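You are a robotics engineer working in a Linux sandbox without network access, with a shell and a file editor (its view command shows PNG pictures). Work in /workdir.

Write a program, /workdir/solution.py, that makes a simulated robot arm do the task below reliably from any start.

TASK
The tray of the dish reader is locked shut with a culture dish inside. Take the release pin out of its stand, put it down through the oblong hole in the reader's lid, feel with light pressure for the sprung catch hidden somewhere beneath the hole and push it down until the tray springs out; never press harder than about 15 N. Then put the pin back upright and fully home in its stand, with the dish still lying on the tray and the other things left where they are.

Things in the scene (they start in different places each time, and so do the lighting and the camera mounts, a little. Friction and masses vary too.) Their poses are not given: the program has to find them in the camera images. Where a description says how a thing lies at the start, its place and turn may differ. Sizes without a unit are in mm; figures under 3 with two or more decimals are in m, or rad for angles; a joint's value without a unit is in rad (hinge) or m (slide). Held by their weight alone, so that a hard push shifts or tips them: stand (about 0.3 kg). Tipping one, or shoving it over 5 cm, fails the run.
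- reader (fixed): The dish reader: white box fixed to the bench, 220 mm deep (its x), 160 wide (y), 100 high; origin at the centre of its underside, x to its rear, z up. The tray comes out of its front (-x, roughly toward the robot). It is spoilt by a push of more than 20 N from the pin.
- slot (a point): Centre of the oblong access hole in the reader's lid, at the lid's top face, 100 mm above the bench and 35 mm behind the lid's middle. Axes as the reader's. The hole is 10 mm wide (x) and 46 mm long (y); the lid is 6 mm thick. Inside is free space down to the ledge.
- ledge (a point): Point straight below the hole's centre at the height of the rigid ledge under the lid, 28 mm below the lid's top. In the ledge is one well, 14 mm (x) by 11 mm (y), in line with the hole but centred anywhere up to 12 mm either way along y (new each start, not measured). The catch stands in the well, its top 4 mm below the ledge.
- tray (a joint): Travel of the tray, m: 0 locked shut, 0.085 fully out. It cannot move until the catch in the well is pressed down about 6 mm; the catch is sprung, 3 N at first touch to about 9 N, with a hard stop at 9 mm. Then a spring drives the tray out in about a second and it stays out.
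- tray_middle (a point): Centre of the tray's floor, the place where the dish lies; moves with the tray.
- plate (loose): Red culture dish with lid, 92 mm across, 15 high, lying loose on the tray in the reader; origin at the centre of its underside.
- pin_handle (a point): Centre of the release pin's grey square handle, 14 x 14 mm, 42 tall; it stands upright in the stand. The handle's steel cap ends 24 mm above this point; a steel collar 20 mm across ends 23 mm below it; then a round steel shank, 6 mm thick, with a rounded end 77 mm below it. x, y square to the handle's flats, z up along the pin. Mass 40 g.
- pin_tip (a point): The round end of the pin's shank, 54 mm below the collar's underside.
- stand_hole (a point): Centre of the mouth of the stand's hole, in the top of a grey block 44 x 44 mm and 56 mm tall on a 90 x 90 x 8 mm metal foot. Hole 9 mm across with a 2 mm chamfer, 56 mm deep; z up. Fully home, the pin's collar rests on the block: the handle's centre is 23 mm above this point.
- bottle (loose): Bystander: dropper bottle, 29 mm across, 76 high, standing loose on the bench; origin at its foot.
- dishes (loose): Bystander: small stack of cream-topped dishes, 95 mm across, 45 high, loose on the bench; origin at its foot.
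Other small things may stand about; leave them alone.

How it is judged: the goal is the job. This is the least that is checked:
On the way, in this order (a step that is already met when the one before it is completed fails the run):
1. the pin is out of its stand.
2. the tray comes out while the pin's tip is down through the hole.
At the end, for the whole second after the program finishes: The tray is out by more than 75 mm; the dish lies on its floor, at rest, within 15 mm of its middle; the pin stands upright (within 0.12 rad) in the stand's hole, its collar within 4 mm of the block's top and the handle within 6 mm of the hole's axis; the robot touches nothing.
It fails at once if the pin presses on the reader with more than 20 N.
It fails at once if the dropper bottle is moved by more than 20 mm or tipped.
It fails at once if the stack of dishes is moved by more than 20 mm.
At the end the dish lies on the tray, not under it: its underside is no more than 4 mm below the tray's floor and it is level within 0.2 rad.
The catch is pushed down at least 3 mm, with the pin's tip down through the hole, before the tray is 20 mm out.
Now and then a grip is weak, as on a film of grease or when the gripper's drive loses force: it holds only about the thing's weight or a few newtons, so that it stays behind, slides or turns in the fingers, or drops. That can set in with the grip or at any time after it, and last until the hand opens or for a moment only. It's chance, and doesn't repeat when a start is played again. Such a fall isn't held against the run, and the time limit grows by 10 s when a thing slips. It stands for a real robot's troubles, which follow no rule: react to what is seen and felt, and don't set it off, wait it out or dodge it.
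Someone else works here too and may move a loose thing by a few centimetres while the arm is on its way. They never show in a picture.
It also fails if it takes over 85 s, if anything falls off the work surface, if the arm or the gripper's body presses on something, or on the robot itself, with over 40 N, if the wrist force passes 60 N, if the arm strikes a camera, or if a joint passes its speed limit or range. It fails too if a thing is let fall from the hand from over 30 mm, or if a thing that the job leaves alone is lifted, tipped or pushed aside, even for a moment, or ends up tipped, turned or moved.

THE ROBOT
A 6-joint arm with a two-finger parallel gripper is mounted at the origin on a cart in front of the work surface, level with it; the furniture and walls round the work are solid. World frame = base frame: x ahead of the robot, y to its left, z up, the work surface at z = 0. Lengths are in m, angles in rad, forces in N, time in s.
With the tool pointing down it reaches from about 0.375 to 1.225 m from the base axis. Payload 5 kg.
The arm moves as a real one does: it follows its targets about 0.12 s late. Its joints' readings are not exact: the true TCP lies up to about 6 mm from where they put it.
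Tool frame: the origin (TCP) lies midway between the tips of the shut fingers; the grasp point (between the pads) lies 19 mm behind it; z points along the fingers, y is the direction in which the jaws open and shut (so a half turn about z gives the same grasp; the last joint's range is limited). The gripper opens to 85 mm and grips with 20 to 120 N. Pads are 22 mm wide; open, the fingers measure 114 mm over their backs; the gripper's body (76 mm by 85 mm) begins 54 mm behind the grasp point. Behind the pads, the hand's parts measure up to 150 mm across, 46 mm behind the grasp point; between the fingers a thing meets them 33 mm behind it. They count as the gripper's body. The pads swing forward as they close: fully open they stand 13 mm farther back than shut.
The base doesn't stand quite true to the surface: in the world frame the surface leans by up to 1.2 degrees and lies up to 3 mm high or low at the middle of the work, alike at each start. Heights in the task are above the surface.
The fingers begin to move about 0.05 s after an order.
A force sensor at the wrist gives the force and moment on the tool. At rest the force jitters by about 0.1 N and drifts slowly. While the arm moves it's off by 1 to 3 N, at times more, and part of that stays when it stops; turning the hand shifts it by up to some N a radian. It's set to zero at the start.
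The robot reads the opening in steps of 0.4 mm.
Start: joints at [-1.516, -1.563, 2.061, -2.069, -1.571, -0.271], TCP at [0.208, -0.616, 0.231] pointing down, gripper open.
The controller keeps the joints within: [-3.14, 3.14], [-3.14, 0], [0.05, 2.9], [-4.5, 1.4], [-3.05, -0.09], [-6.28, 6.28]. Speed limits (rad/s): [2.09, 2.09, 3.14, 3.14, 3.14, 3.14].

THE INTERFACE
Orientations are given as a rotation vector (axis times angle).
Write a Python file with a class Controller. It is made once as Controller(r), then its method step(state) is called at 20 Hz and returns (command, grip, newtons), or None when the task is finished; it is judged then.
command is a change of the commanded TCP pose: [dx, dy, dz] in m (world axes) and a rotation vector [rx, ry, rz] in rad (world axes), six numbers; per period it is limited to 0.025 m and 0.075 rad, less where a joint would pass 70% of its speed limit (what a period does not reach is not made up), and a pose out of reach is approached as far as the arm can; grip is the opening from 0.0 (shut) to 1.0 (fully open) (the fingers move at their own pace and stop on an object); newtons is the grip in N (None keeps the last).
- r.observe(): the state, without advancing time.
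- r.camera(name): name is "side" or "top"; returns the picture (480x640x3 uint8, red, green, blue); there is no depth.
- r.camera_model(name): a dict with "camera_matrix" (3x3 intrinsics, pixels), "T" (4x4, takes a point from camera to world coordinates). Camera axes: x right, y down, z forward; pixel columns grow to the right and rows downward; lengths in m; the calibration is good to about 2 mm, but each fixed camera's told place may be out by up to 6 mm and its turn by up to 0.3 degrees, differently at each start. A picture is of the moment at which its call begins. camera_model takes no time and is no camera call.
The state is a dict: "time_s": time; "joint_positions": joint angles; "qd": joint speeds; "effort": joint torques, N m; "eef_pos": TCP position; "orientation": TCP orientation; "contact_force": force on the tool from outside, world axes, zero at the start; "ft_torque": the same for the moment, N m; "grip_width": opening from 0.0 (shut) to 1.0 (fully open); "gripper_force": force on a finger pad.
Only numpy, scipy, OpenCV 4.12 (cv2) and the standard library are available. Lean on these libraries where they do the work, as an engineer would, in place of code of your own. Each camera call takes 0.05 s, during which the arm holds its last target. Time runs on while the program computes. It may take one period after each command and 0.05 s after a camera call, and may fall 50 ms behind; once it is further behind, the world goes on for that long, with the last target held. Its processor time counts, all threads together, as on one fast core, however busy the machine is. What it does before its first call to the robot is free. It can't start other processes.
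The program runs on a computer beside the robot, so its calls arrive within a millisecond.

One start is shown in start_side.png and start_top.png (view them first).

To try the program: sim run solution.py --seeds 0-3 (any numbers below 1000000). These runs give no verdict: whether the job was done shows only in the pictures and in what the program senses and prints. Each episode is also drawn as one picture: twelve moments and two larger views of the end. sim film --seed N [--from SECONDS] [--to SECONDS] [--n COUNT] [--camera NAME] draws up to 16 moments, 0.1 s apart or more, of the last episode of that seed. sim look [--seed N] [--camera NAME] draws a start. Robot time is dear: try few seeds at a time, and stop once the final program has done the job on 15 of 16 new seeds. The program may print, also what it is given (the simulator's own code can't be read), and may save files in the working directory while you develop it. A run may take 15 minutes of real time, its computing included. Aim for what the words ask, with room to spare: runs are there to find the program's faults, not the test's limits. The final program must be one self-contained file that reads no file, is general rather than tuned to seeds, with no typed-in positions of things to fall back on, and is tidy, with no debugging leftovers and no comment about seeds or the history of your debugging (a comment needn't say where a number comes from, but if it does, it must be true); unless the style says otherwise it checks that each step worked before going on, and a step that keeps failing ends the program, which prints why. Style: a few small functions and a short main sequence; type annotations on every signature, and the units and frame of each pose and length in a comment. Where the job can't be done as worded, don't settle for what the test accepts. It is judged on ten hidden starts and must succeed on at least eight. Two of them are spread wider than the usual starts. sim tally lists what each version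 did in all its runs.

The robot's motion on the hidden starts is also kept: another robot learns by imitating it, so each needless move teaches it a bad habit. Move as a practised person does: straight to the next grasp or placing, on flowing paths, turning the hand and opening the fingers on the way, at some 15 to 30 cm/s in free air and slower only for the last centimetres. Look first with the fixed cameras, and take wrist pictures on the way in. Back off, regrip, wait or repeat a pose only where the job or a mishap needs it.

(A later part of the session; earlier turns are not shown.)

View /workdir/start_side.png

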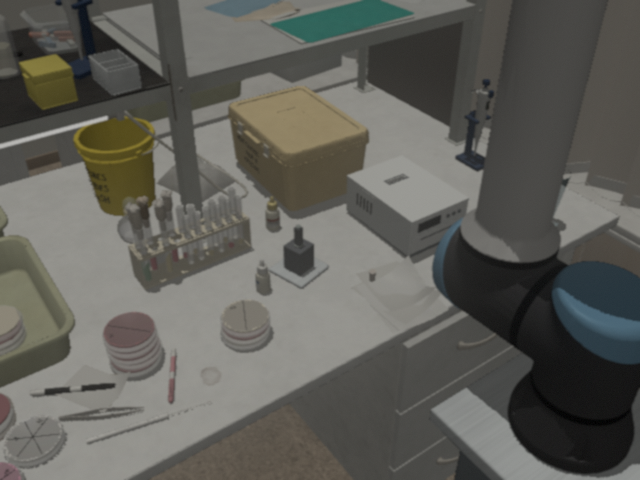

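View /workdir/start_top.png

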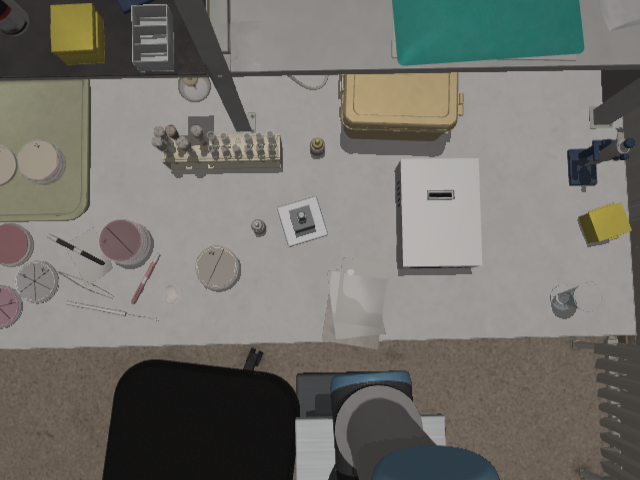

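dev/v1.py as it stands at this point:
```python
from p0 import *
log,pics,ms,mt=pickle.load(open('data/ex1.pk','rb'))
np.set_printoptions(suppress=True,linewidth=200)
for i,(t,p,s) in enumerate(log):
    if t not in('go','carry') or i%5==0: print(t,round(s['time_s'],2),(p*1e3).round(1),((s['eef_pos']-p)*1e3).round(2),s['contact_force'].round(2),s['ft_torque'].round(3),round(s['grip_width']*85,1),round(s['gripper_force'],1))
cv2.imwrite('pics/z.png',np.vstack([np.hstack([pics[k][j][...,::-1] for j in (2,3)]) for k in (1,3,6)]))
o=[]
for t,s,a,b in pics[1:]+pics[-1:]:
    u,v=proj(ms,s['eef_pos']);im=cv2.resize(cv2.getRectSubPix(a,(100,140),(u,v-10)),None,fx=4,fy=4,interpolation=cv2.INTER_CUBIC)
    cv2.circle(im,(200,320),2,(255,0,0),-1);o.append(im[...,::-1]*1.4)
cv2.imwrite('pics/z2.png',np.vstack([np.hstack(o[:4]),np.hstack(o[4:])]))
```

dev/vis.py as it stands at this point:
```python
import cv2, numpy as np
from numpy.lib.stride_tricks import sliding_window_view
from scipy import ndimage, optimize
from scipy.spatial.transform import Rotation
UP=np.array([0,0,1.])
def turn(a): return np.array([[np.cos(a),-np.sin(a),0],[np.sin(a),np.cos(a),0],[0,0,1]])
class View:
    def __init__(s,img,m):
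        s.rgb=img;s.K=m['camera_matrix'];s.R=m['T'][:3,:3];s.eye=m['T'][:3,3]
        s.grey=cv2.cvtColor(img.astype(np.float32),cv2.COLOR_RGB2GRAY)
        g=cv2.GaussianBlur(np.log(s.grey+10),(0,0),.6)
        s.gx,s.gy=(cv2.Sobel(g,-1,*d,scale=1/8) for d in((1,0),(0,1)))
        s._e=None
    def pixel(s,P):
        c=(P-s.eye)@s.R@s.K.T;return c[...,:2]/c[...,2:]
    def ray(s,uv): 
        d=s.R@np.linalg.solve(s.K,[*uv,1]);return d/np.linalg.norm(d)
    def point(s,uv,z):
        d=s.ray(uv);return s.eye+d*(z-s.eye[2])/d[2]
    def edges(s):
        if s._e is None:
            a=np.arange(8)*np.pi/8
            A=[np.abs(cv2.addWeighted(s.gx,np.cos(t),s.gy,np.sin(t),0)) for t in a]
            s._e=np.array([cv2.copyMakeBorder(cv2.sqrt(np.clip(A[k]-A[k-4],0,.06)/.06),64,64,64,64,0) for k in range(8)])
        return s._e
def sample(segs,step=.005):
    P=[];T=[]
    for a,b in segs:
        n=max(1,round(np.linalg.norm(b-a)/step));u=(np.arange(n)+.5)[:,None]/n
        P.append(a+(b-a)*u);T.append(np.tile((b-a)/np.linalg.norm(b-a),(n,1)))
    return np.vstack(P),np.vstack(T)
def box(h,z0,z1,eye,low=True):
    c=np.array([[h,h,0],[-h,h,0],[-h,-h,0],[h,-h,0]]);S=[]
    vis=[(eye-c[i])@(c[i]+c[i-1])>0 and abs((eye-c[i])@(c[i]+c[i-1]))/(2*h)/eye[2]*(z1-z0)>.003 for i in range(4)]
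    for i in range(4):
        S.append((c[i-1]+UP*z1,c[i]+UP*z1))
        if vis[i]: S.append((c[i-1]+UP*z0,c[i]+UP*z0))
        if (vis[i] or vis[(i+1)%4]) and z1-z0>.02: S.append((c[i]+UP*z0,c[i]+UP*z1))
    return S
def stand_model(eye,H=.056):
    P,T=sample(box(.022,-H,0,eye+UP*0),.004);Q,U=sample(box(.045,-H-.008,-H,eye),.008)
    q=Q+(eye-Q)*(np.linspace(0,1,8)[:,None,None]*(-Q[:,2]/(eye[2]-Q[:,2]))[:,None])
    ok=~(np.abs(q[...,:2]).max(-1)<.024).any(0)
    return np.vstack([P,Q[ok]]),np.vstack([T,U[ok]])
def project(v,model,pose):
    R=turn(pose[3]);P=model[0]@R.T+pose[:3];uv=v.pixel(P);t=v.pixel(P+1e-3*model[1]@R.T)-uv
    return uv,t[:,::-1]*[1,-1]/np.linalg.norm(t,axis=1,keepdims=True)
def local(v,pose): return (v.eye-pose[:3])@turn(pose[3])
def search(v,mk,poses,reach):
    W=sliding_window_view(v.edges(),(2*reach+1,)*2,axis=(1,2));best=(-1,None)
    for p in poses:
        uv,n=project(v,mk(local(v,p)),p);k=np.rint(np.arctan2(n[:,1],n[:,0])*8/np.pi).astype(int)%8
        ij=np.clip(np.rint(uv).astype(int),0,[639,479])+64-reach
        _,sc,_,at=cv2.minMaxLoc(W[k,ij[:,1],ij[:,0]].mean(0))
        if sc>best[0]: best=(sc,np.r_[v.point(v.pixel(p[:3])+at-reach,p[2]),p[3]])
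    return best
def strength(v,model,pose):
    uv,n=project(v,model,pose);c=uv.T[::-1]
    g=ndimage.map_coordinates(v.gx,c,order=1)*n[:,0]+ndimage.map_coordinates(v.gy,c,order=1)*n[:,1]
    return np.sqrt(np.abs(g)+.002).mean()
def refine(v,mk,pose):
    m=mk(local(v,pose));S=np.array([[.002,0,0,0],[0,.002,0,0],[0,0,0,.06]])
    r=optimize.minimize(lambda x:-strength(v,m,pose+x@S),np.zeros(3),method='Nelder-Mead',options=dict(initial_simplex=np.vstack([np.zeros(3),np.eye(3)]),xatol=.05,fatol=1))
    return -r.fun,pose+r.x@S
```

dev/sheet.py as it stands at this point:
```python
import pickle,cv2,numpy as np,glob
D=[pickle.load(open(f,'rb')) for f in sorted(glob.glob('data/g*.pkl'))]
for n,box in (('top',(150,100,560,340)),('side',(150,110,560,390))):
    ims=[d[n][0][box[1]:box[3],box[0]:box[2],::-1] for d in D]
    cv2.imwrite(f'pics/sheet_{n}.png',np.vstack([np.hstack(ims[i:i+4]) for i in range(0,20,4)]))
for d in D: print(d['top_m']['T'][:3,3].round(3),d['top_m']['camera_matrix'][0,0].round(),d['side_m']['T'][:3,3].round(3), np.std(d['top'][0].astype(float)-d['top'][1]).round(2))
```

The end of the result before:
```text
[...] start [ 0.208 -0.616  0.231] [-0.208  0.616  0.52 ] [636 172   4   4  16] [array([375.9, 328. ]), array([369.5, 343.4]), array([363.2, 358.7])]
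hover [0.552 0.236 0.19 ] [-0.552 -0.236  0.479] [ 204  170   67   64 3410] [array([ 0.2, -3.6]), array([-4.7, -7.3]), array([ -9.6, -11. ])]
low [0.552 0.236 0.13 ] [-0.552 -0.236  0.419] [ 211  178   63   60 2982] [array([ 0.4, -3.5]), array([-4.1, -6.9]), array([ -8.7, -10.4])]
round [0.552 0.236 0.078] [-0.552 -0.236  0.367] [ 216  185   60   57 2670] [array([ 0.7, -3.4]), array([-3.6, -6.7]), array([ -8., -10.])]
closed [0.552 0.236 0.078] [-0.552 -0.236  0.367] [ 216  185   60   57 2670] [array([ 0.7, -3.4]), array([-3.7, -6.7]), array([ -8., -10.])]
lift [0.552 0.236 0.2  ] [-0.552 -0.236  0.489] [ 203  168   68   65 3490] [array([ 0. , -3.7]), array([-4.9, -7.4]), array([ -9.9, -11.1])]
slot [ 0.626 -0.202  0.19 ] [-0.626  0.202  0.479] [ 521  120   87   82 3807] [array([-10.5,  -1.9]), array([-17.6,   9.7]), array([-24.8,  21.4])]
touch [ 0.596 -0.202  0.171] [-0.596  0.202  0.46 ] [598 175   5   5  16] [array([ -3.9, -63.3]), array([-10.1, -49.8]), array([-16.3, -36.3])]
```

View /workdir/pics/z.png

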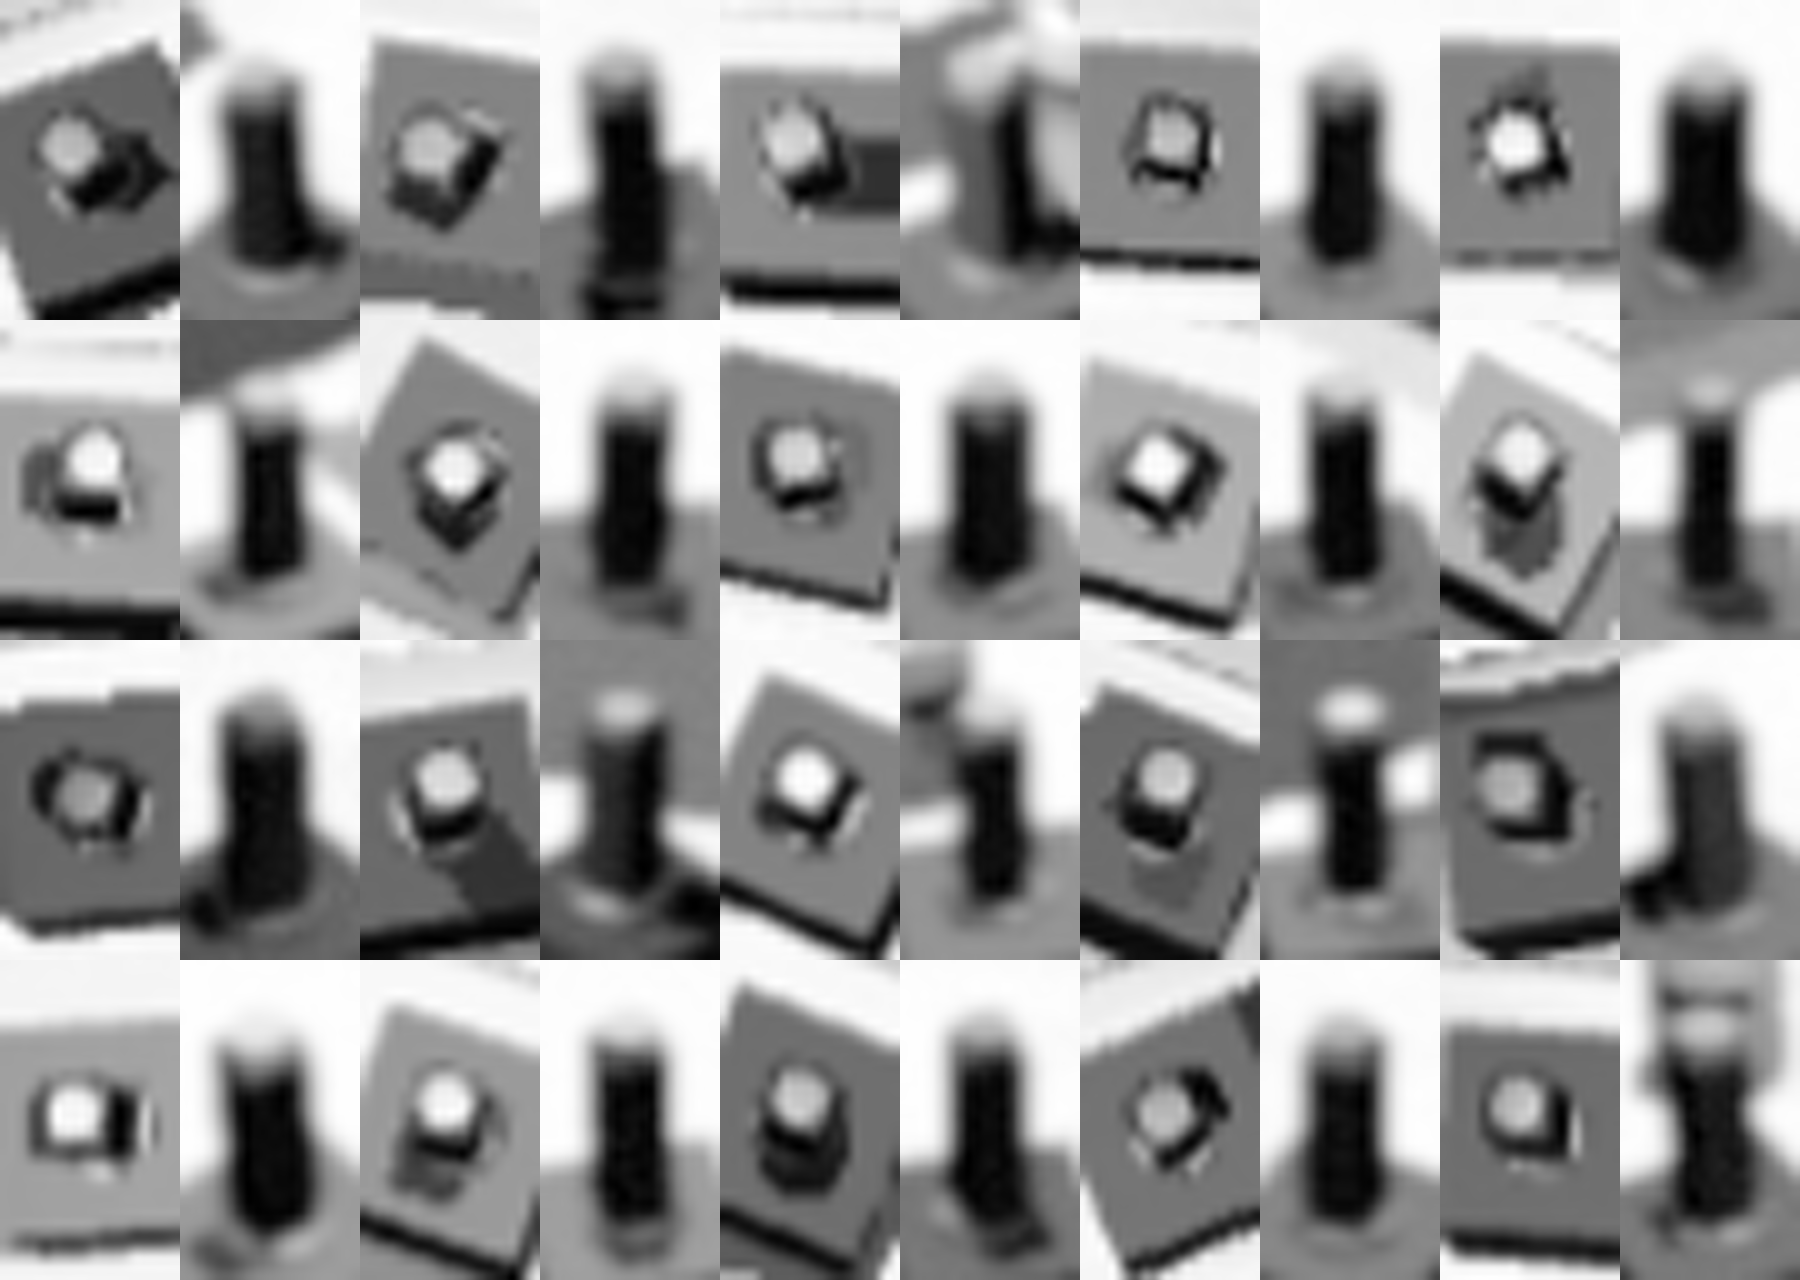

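```bash
cd /workdir; cat > dev/p4.py <<'E'
from vis import *
import pickle
np.set_printoptions(suppress=True,linewidth=200,precision=4)
log,pics,ms,mt=pickle.load(open('data/ex1.pk','rb'))
def rim(R):
    a=np.linspace(-1.15,1.15,30);return R*np.c_[np.cos(a),np.sin(a),0*a],np.c_[-np.sin(a),np.cos(a),0*a]
o=[]
for t,s,a,b in pics[1:]:
    S=View(a,ms);p=s['eef_pos'];az=np.arctan2(*(S.eye-p)[1::-1]);lat=np.array([-np.sin(az),np.cos(az),0])
    def f(x):
        uv,n=project(S,rim(x[2]),np.r_[p+lat*x[0]+UP*x[1],az]);c=lambda q:ndimage.map_coordinates(S.grey,q.T[::-1],order=1)
        return -abs((c(uv+n)-c(uv-n)).mean())
    best=min(([l,h,.045] for l in np.arange(-.01,.011,.002) for h in np.arange(.14,.2,.002)),key=f)
    r=optimize.minimize(f,best,method='Nelder-Mead');print(t,r.x,r.fun)
    xs=np.arange(-.07,.07,.00025);zs=np.arange(.26,-.04,-.00025)
    uv=S.pixel(p+r.x[0]*lat+xs[None,:,None]*lat+zs[:,None,None]*UP).astype(np.float32)
    im=cv2.remap(np.sqrt(S.grey/200)*255,uv,None,cv2.INTER_CUBIC);im=cv2.cvtColor(np.clip(im,0,255).astype(np.uint8),cv2.COLOR_GRAY2BGR)
    for z in range(0,260,20): cv2.line(im,(0,(260-z)*4),(20,(260-z)*4),(0,0,255));cv2.putText(im,str(z),(22,(260-z)*4),0,.5,(0,0,255))
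    for x in(-45,-37.5,0,37.5,45): cv2.line(im,(int(280+4*x),200),(int(280+4*x),640),(0,255,0))
    Rm=Rotation.from_rotvec(s['orientation']).as_matrix();w=s['grip_width']*.0425+.0004
    for sg in(1,-1):
        Q=p+r.x[0]*lat+np.array([[.011,sg*w,0],[-.011,sg*w,0],[-.011,sg*(w+.0075),0],[.011,sg*(w+.0075),0]])@Rm.T
        n=np.cross(lat,UP);X=S.eye+(Q-S.eye)*(((p-S.eye)@n)/((Q-S.eye)@n))[:,None]-p-r.x[0]*lat
        cv2.polylines(im,[np.c_[280+X@lat*4000,1040-X[:,2]*4000].astype(int)],True,(0,255,255))
    o.append(im)
cv2.imwrite('pics/z.png',np.hstack([o[1],o[4],o[5]]))
E
python3 dev/p4.py
```

View /workdir/pics/z.png

```text
hover [-0.0009  0.169   0.0359] -36.03355026245117
low [-0.0018  0.1682  0.0354] -36.82140350341797
round [-0.002   0.1679  0.036 ] -37.23176956176758
closed [-0.0019  0.168   0.0362] -37.03578567504883
lift [-0.0015  0.1689  0.0359] -35.83192825317383
slot [0.0001 0.1672 0.0352] -36.86258316040039
touch [-0.0004  0.1665  0.0343] -37.38872146606445
```

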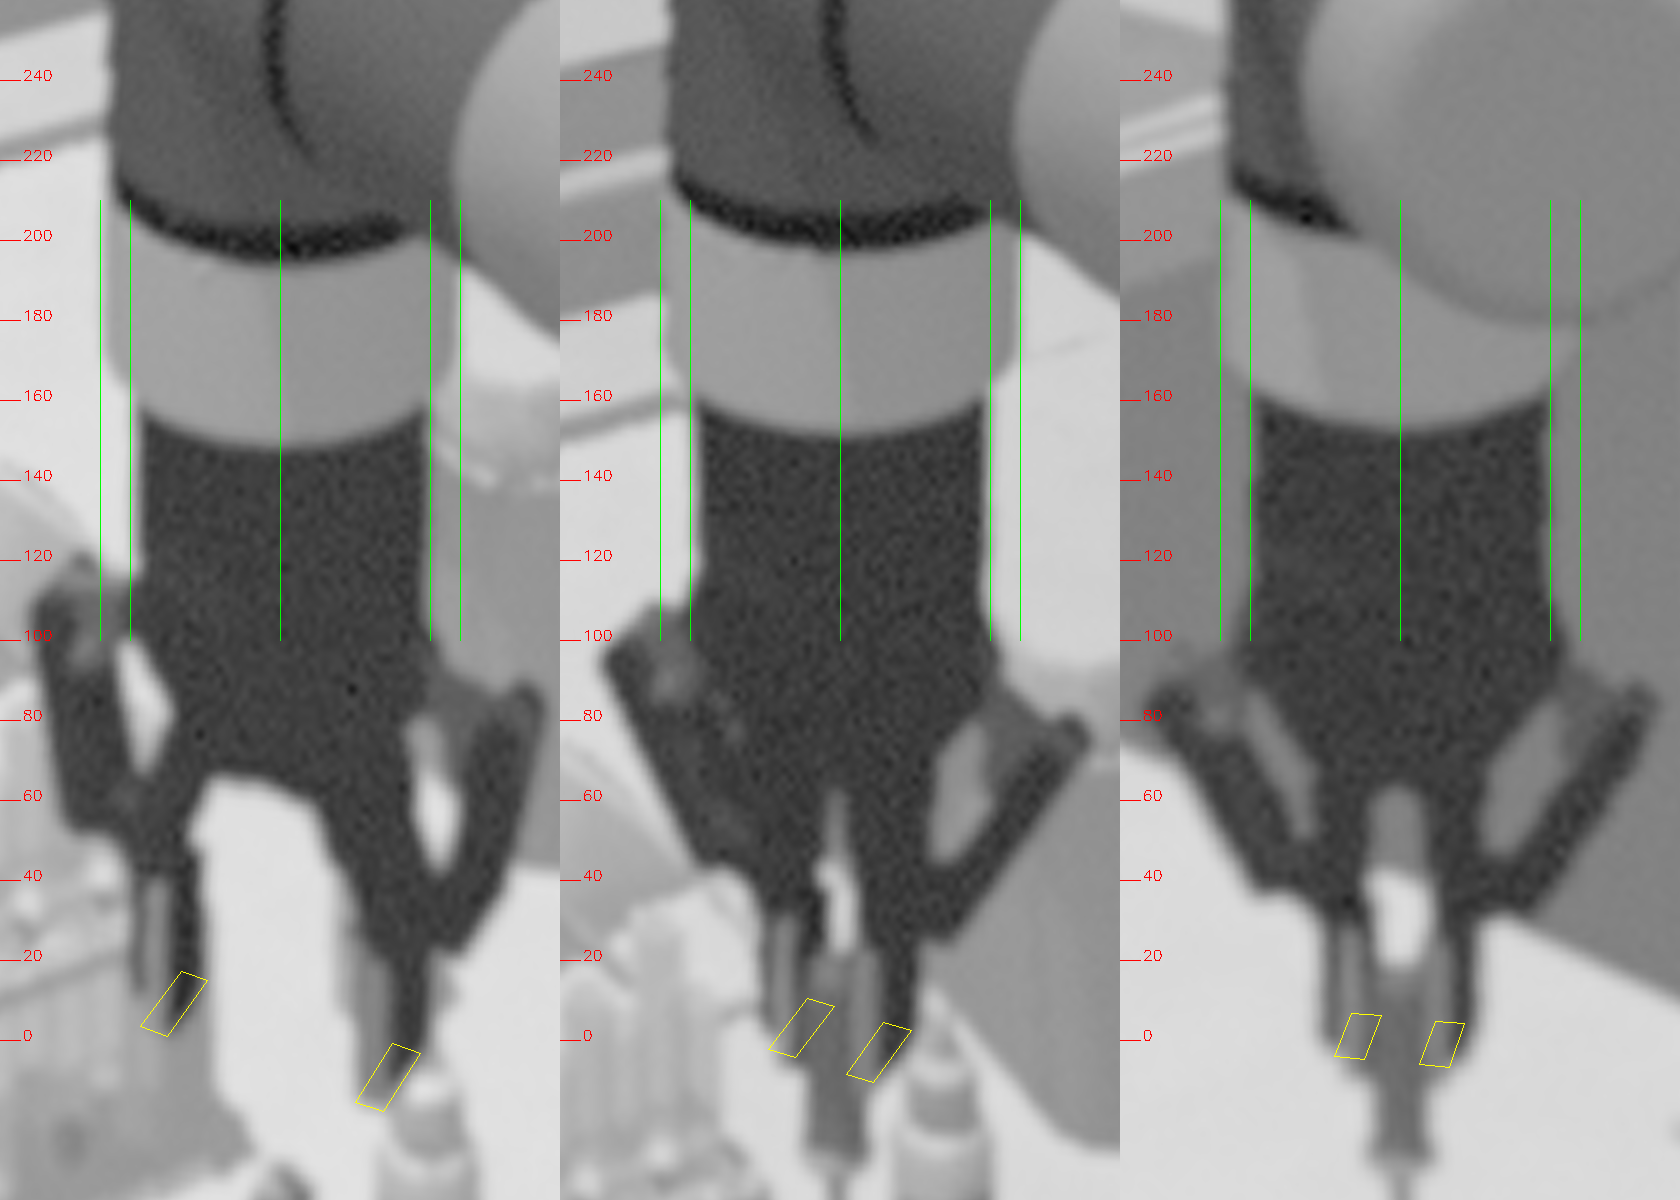

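```bash
cd /workdir; cat > dev/a_vision.py <<'E'
"""Open the dish reader's tray with the release pin, then put the pin back in its stand.

Units are m, rad, N and s unless a comment says otherwise. Points are in the robot's base
frame (z up). Cameras and joints disagree by a centimetre or so, so each camera is registered
on the robot's own wrist, and the last millimetres are found by touch.
"""
from __future__ import annotations

from collections import deque
from dataclasses import dataclass
from functools import cached_property
from typing import Any, Callable, Generator, Iterable, NamedTuple, Optional

import cv2
import numpy as np
from numpy.lib.stride_tricks import sliding_window_view
from scipy import ndimage, optimize
from scipy.spatial.transform import Rotation

Array = np.ndarray
Steps = Generator[Array, None, Any]  # yields one arm command per control period

DT = 0.05  # control period
UP = np.array([0.0, 0.0, 1.0])

# Sizes of the things, m.
HOLE_HEIGHT = 0.064  # stand's hole above the bench
LID_HEIGHT = 0.100  # reader's lid above the bench
LEDGE_DEPTH = 0.028  # ledge below the lid's top
SHANK = 0.054  # pin's tip to the underside of its collar
HANDLE = 0.077  # pin's tip to the centre of its handle

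# Landmarks on the tool's axis, m behind the TCP, measured in pictures of the arm.
RIM_HEIGHT, RIM_RADIUS = 0.175, 0.045  # lower rim of the grey wrist flange
CAP_HEIGHT = 0.345  # blue cap on the back of the wrist


class Failure(Exception):
    """A step cannot be made to work; the message says why."""


def unit(vector: Array) -> Array:
    return vector / np.linalg.norm(vector, axis=-1, keepdims=True)


def heading(yaw: float) -> Array:
    """Level unit vector, yaw rad anticlockwise from the base's x axis."""
    return np.array([np.cos(yaw), np.sin(yaw), 0.0])


def turned(yaw: float) -> Array:
    """Matrix of a turn by yaw rad about z."""
    return np.column_stack([heading(yaw), heading(yaw + np.pi / 2), UP])


def wrapped(angle: float, period: float) -> float:
    return (angle + period / 2) % period - period / 2


# ---------------------------------------------------------------- pictures

class View:
    """One picture and its camera; `shift` (m, base frame) corrects the camera's told place."""

    MARGIN = 64  # px of padding round the edge maps

    def __init__(self, picture: Array, model: dict, shift: Array) -> None:
        self.rgb = picture.astype(np.float32)
        self.grey = cv2.cvtColor(self.rgb, cv2.COLOR_RGB2GRAY)
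        self.matrix = model["camera_matrix"]
        self.axes = model["T"][:3, :3]
        self.eye = model["T"][:3, 3] + shift

    def pixel(self, points: Array) -> Array:
        """Column and row of base-frame points."""
        image = (points - self.eye) @ self.axes @ self.matrix.T
        return image[..., :2] / image[..., 2:]

    def ray(self, pixel: Array) -> Array:
        return unit(self.axes @ np.linalg.solve(self.matrix, [*pixel, 1.0]))

    def at_height(self, pixel: Array, height: float) -> Array:
        """Base-frame point at z = height that shows at this pixel."""
        ray = self.ray(pixel)
        return self.eye + ray * (height - self.eye[2]) / ray[2]

    def away(self, point: Array) -> Array:
        """Level unit vector from the camera toward a point."""
        return unit((point - self.eye) * [1, 1, 0])

    def beside(self, pixel: Array, point: Array) -> Array:
        """Point that shows at this pixel and is as far away as `point`, measured level."""
        ray, away = self.ray(pixel), self.away(point)
        return self.eye + ray * ((point - self.eye) @ away) / (ray @ away)

    def brightness(self, pixels: Array) -> Array:
        return ndimage.map_coordinates(
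            self.grey, [pixels[..., 1], pixels[..., 0]], order=1, mode="nearest")

    @cached_property
    def edges(self) -> Array:
        """Edge strength, 0 to 1, for eight directions of the edge's normal."""
        level = cv2.GaussianBlur(np.log(self.grey + 10), (0, 0), 0.6)
        level = cv2.copyMakeBorder(level, *[self.MARGIN] * 4, cv2.BORDER_REPLICATE)
        du, dv = (cv2.Sobel(level, -1, *order, scale=2.0) for order in ((1, 0), (0, 1)))
        slopes = [np.abs(cv2.addWeighted(du, np.cos(a), dv, np.sin(a), 0))
                  for a in np.arange(8) * np.pi / 8]
        return np.array([cv2.sqrt(np.clip(slopes[k] - slopes[k - 4], 0, 1)) for k in range(8)])


class Outline(NamedTuple):
    """Points along a thing's edges, m in its own frame."""
    points: Array
    tangents: Array
    thin: Array  # True where the edge shows as a dark line rather than a step in brightness


Shape = Callable[[Array], Outline]  # outline seen from an eye given in the thing's frame


def box_outline(eye: Array, half: tuple[float, float], low: float, high: float,
                spacing: float) -> Outline:
    """Visible edges of an upright box with these half sizes, from z = low to z = high."""
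    corners = np.array([[1, 1, 0], [-1, 1, 0], [-1, -1, 0], [1, -1, 0]]) * [*half, 0]
    normals = unit(corners + np.roll(corners, 1, axis=0))
    shows = ((eye - corners) * normals).sum(1) / eye[2] * (high - low) > 0.003
    ends = []
    for i, corner in enumerate(corners):
        ends.append((corners[i - 1] + UP * high, corner + UP * high))
        if shows[i]:
            ends.append((corners[i - 1] + UP * low, corner + UP * low))
        if (shows[i] or shows[(i + 1) % 4]) and high - low > 0.02 and eye[2] < 1.1:
            ends.append((corner + UP * low, corner + UP * high))
    runs = [np.linspace(a, b, 2 * round(np.linalg.norm(b - a) / spacing) + 1)[1::2] for a, b in ends]
    tangents = [np.tile(unit(b - a), (len(run), 1)) for (a, b), run in zip(ends, runs)]
    points = np.vstack(runs)
    return Outline(points, np.vstack(tangents), np.zeros(len(points), bool))


def stand_shape(eye: Array) -> Outline:
    """The stand's block and foot; origin at the mouth of the hole."""
    block = box_outline(eye, (0.022, 0.022), -0.056, 0.0, 0.004)
    foot = box_outline(eye, (0.0445, 0.0445), -0.058, -0.058, 0.008)
    sight = foot.points + (eye - foot.points) * np.linspace(0, 0.058 / eye[2], 8)[:, None, None]
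    clear = (np.abs(sight[..., :2]).max(-1) > 0.024).all(0)
    foot = foot._replace(thin=~foot.thin)
    return Outline(*(np.concatenate([b, f[clear]]) for b, f in zip(block, foot)))


def handle_shape(eye: Array) -> Outline:
    """The handle of the pin at home; origin at the mouth of the stand's hole."""
    return box_outline(eye, (0.007, 0.007), 0.002, 0.044, 0.002)


def slot_shape(eye: Array) -> Outline:
    """The dark line round the slot's 17 x 53 mm surround; origin at the slot's centre."""
    frame = box_outline(eye, (0.0083, 0.0265), 0.0, 0.0, 0.002)
    return frame._replace(thin=~frame.thin)


def rim_shape(eye: Array) -> Outline:
    """The near arc of the wrist flange's rim and the sides of the gripper's body below it."""
    facing = np.arctan2(eye[1], eye[0])
    arc = np.array([heading(facing + a) for a in np.linspace(-0.9, 0.9, 30)])
    sides = [heading(facing + a) * 0.0365 - UP * drop
             for a in (-np.pi / 2, np.pi / 2) for drop in np.linspace(0.02, 0.055, 12)]
    points = np.vstack([arc * RIM_RADIUS, sides])
    tangents = np.vstack([np.cross(UP, arc), np.tile(UP, (len(sides), 1))])
    return Outline(points, tangents, np.zeros(len(points), bool))


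def outline_at(view: View, shape: Shape, pose: Array) -> Outline:
    """A pose is [x, y, z, yaw], m and rad in the base frame."""
    return shape((view.eye - pose[:3]) @ turned(pose[3]))


def project(view: View, outline: Outline, pose: Array) -> tuple[Array, Array]:
    """Pixels of an outline at a pose, and its unit normals in the picture."""
    axes = turned(pose[3])
    points = outline.points @ axes.T + pose[:3]
    pixels = view.pixel(points)
    along = view.pixel(points + 1e-3 * outline.tangents @ axes.T) - pixels
    return pixels, unit(along[:, ::-1] * [1, -1])


def search(view: View, shape: Shape, guesses: Iterable[Array], reach: int) -> tuple[float, Array]:
    """Best score (0 to 1) and pose when each guess is slid up to `reach` px over the picture."""
    windows = sliding_window_view(view.edges, (2 * reach + 1,) * 2, axis=(1, 2))
    found = []
    for guess in guesses:
        pixels, normals = project(view, outline_at(view, shape, guess), guess)
        bins = np.rint(np.arctan2(normals[:, 1], normals[:, 0]) * 8 / np.pi).astype(int) % 8
        last = np.array(view.grey.shape[::-1]) - 1
        u, v = (np.clip(np.rint(pixels).astype(int), 0, last) + view.MARGIN - reach).T
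        _, score, _, slide = cv2.minMaxLoc(windows[bins, v, u].mean(0))
        place = view.at_height(view.pixel(guess[:3]) + slide - reach, guess[2])
        found.append((score, np.append(place, guess[3])))
    return max(found, key=lambda match: match[0])


def contrast(view: View, outline: Outline, pose: Array) -> float:
    """How well the outline lies on the picture's edges."""
    pixels, normals = project(view, outline, pose)
    left, far_left, middle, far_right, right = view.brightness(
        pixels + normals * np.array([-0.8, -1.5, 0, 1.5, 0.8])[:, None, None])
    line = np.maximum((far_left + far_right) / 2 - middle, 0)
    return float(np.sqrt(np.where(outline.thin, line, np.abs(right - left)) + 2).mean())


def refine(view: View, shape: Shape, pose: Array, turn_step: float = 0.06) -> Array:
    """Fit x, y and yaw to a fraction of a pixel."""
    outline = outline_at(view, shape, pose)
    steps = np.diag([0.002, 0.002, 0.0, turn_step])[[0, 1, 3]]
    result = optimize.minimize(
        lambda x: -contrast(view, outline, pose + x @ steps), np.zeros(3), method="Nelder-Mead",
        options={"initial_simplex": np.eye(4, 3, -1), "xatol": 0.04, "fatol": np.inf})
    return pose + result.x @ steps


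def find_stand(view: View, near: Iterable[Array], reach: int) -> Array:
    """Pose of the stand's hole, looked for within `reach` px of some base-frame points."""
    guesses = [np.append(point, yaw) for point in near for yaw in np.arange(9) * np.pi / 18]
    score, pose = search(view, stand_shape, guesses, reach)
    if score < 0.45:
        raise Failure("the stand is not to be seen")
    return refine(view, stand_shape, pose)


def find_handle_yaw(top: View, stand: Array) -> float:
    """Direction of the handle's flats; the block's own is preferred if the picture is unclear."""
    def merit(turn: float) -> float:
        pose = stand + [0, 0, 0, turn]
        outline = outline_at(top, handle_shape, pose)
        return max(contrast(top, outline, pose + [dx, dy, 0, 0])
                   for dx in (-7e-4, 0, 7e-4) for dy in (-7e-4, 0, 7e-4)) - 0.5 * turn ** 2
    return stand[3] + max(np.linspace(-0.75, 0.75, 16), key=merit)


def find_slot(top: View) -> Array:
    """Pose of the slot: the dark bar of its size with the plainest surroundings."""
    ground = cv2.morphologyEx(top.grey, cv2.MORPH_CLOSE, np.ones((15, 15)))
    dark = cv2.morphologyEx(np.uint8(top.grey < 0.85 * ground), cv2.MORPH_CLOSE, np.ones((3, 3)))
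    ring = box_outline(UP, (0.018, 0.036), 0.0, 0.0, 0.002).points
    found = []
    for contour in cv2.findContours(dark, cv2.RETR_LIST, cv2.CHAIN_APPROX_SIMPLE)[0]:
        if not 15 < max(cv2.boundingRect(contour)[2:]) < 40:
            continue
        corners = np.array([top.at_height(p, LID_HEIGHT) for p in cv2.boxPoints(cv2.minAreaRect(contour))])
        short, long = sorted(np.diff(corners[:3], axis=0), key=np.linalg.norm)
        if 0.042 < np.linalg.norm(long) < 0.066 and 0.006 < np.linalg.norm(short) < 0.027:
            centre, yaw = corners.mean(0), wrapped(np.arctan2(short[1], short[0]), np.pi)
            around = top.brightness(top.pixel(centre + ring @ turned(yaw).T))
            if top.brightness(top.pixel(centre[None]))[0] < 0.8 * around.mean():
                found.append((around.std() / around.mean(), np.append(centre, yaw)))
    if not found:
        raise Failure("the reader's slot is not to be seen")
    return refine(top, slot_shape, min(found, key=lambda match: match[0])[1], 0.03)


def find_slot_pixel(side: View, slot: Array) -> Array:
    """Where the slot shows in the side picture: a dark patch on the plain lid."""
    centre, size = side.pixel(slot[:3]), 41  # px
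    x, y = np.meshgrid(np.linspace(-0.008, 0.008, 17), np.linspace(-0.026, 0.026, 53))
    spots = side.pixel(slot[:3] + np.c_[x.ravel(), y.ravel(), 0 * x.ravel()] @ turned(slot[3]).T) - centre
    patch = np.histogram2d(spots[:, 1], spots[:, 0], (25, size), ((-12.5, 12.5), (-size / 2, size / 2)))[0]
    patch = cv2.GaussianBlur(np.float32(-patch), (0, 0), 0.8)
    scores = cv2.matchTemplate(cv2.getRectSubPix(side.grey, (size + 30, 55), tuple(centre)), patch, cv2.TM_CCOEFF_NORMED)
    _, score, _, at = cv2.minMaxLoc(cv2.resize(scores, None, fx=8, fy=8, interpolation=cv2.INTER_CUBIC))
    print(round(score,2),end=' ')
    return centre + (np.array(at) + 0.5) / 8 - 15.5
E
cat > dev/p5.py <<'E'
from a_vision import *
import pickle,glob,time
np.set_printoptions(suppress=True,linewidth=200,precision=3)
D=[pickle.load(open(f,'rb')) for f in sorted(glob.glob('data/g*.pkl'))]
o=[];A=[]
for d in D:
    t=time.process_time()
    T=View(d['top'][0],d['top_m'],0);S=View(d['side'][0],d['side_m'],0)
    sl=find_slot(T);t1=time.process_time()
    a=find_stand(T,[np.array([x,y,.064]) for x in np.arange(.4,.75,.11) for y in np.arange(-.15,.5,.11)],28);t2=time.process_time()
    b=find_stand(S,[a[:3]],30);hy=find_handle_yaw(T,a);sp=find_slot_pixel(S,sl);t3=time.process_time()
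    sb=refine(S,slot_shape,np.r_[S.at_height(sp,.1),sl[3]])
    def tri(p,px):
        q=p[:3].copy()
        for _ in range(3): s=S.beside(px,q);q=T.at_height(T.pixel(p[:3]),s[2])
        return np.array([(s-q)@np.cross(UP,S.away(q)),s[2]-p[2]])*1e3
    e=tri(a,S.pixel(b[:3]));f=tri(sl,sp);g=tri(sl,S.pixel(sb[:3]))
    A.append(np.r_[f-e,g-e,e,(sl-a)[:2]])
    print(a,round(wrapped(b[3]-a[3],np.pi/2),3),'handle',round(np.degrees(wrapped(hy,np.pi/2))),round(np.degrees(hy-a[3])),sl,(f-e).round(1),(g-e).round(1),np.diff([t,t1,t2,t3]).round(2))
    c=T.pixel(a[:3]+UP*.02);im=cv2.resize(cv2.getRectSubPix(T.rgb,(20,20),tuple(c)),None,fx=14,fy=14,interpolation=cv2.INTER_CUBIC)
    q=np.r_[a[:3],hy]
    for u in project(T,outline_at(T,handle_shape,q),q)[0]: cv2.circle(im,np.rint((u-c)*14+139.5).astype(int),1,(255,0,0),-1)
    o.append(im[...,::-1]*1.3)
cv2.imwrite('pics/z.png',np.vstack([np.hstack(o[i:i+5]) for i in range(0,20,5)]).clip(0,255).astype(np.uint8))
A=np.array(A);print(A.mean(0),A.std(0))
E
python3 dev/p5.py
```

View /workdir/pics/z.png

```text
0.98 [0.554 0.235 0.064 0.351] 0.015 handle 40 20 [ 0.626 -0.202  0.1   -0.288] [3.  1.2] [3.9 4.1] [0.03 0.15 0.07]
0.99 [0.456 0.29  0.064 1.398] -0.007 handle -24 -14 [ 0.611 -0.079  0.1    0.264] [-0.2  2.1] [0.6 3.1] [0.02 0.12 0.03]
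0.97 [ 0.587  0.207  0.064 -0.071] 0.008 handle 10 14 [ 0.606 -0.195  0.1   -0.241] [1.8 0.1] [0.7 3.1] [0.01 0.12 0.03]
0.99 [ 0.491  0.108  0.064 -0.076] 0.007 handle -13 -9 [ 0.593 -0.2    0.1    0.036] [-1.4  4.1] [-1.4  6.3] [0.01 0.11 0.03]
0.98 [ 0.438  0.135  0.064 -0.077] 0.015 handle 16 20 [ 0.634 -0.164  0.1   -0.26 ] [ 1.6 -1.7] [4.2 1.4] [0.01 0.12 0.03]
0.98 [ 0.608  0.056  0.064 -0.065] -0.004 handle -18 -14 [ 0.633 -0.12   0.1   -0.141] [-0.6  0.9] [0.8 5.2] [0.01 0.12 0.03]
0.99 [0.431 0.112 0.064 1.085] -0.007 handle 42 -20 [ 0.621 -0.186  0.1   -0.086] [-3.8  1.9] [-3.   3.6] [0.01 0.12 0.03]
0.98 [0.506 0.137 0.064 1.335] -0.014 handle -5 9 [ 0.626 -0.108  0.1   -0.164] [0.  1.7] [-0.9  4. ] [0.01 0.12 0.03]
0.98 [0.501 0.113 0.064 1.255] -0.001 handle -27 -9 [ 0.605 -0.087  0.1    0.195] [-1.2  1.9] [-0.9  3.8] [0.01 0.12 0.03]
0.99 [0.578 0.058 0.064 1.074] -0.032 handle 41 -20 [ 0.644 -0.181  0.1    0.141] [1.6 1.1] [5.  5.5] [0.01 0.12 0.03]
0.98 [0.478 0.237 0.064 0.076] -0.002 handle -10 -14 [ 0.642 -0.204  0.1   -0.217] [1.9 0.8] [2.4 2.8] [0.01 0.12 0.03]
0.97 [0.566 0.051 0.064 0.169] 0.011 handle 18 9 [ 0.585 -0.169  0.1   -0.276] [0.8 1.3] [-0.1  3.2] [0.01 0.12 0.04]
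0.99 [0.547 0.171 0.064 1.174] -0.047 handle -26 -3 [ 0.6   -0.099  0.1   -0.201] [0.4 3.6] [1.9 7.5] [0.01 0.12 0.03]
0.99 [0.635 0.041 0.064 1.157] -0.052 handle -27 -3 [ 0.642 -0.112  0.1   -0.148] [-0.5  2.7] [-0.3  4.5] [0.01 0.12 0.03]
0.97 [0.54  0.303 0.064 0.151] 0.0 handle 0 -9 [ 0.635 -0.164  0.1    0.226] [0.3 2.4] [1.5 4.3] [0.01 0.12 0.03]
0.99 [0.456 0.261 0.064 0.058] -0.005 handle 0 -3 [ 0.626 -0.12   0.1   -0.279] [-1.6 -0.3] [-0.4  3.3] [0.01 0.11 0.03]
0.99 [0.543 0.136 0.064 1.227] -0.015 handle -11 9 [ 0.617 -0.176  0.1   -0.111] [-0.4  3.4] [1.8 5.6] [0.01 0.12 0.03]
0.98 [0.513 0.095 0.064 1.153] 0.002 handle -38 -14 [ 0.631 -0.205  0.1   -0.069] [1.2 3.8] [-0.1  5.7] [0.01 0.12 0.03]
0.99 [0.469 0.152 0.064 0.413] 0.004 handle 44 20 [ 0.61  -0.131  0.1   -0.249] [0.8 0.8] [0.5 3.3] [0.01 0.12 0.03]
0.98 [ 0.551  0.22   0.064 -0.088] -0.005 handle -8 -3 [ 0.614 -0.1    0.1   -0.266] [-0.1  2.8] [-0.   4.8] [0.01 0.12 0.03]
[ 0.176  1.741  0.808  4.259  0.949 -3.695  0.098 -0.306] [1.492 1.437 1.917 1.383 4.689 7.088 0.057 0.086]
```

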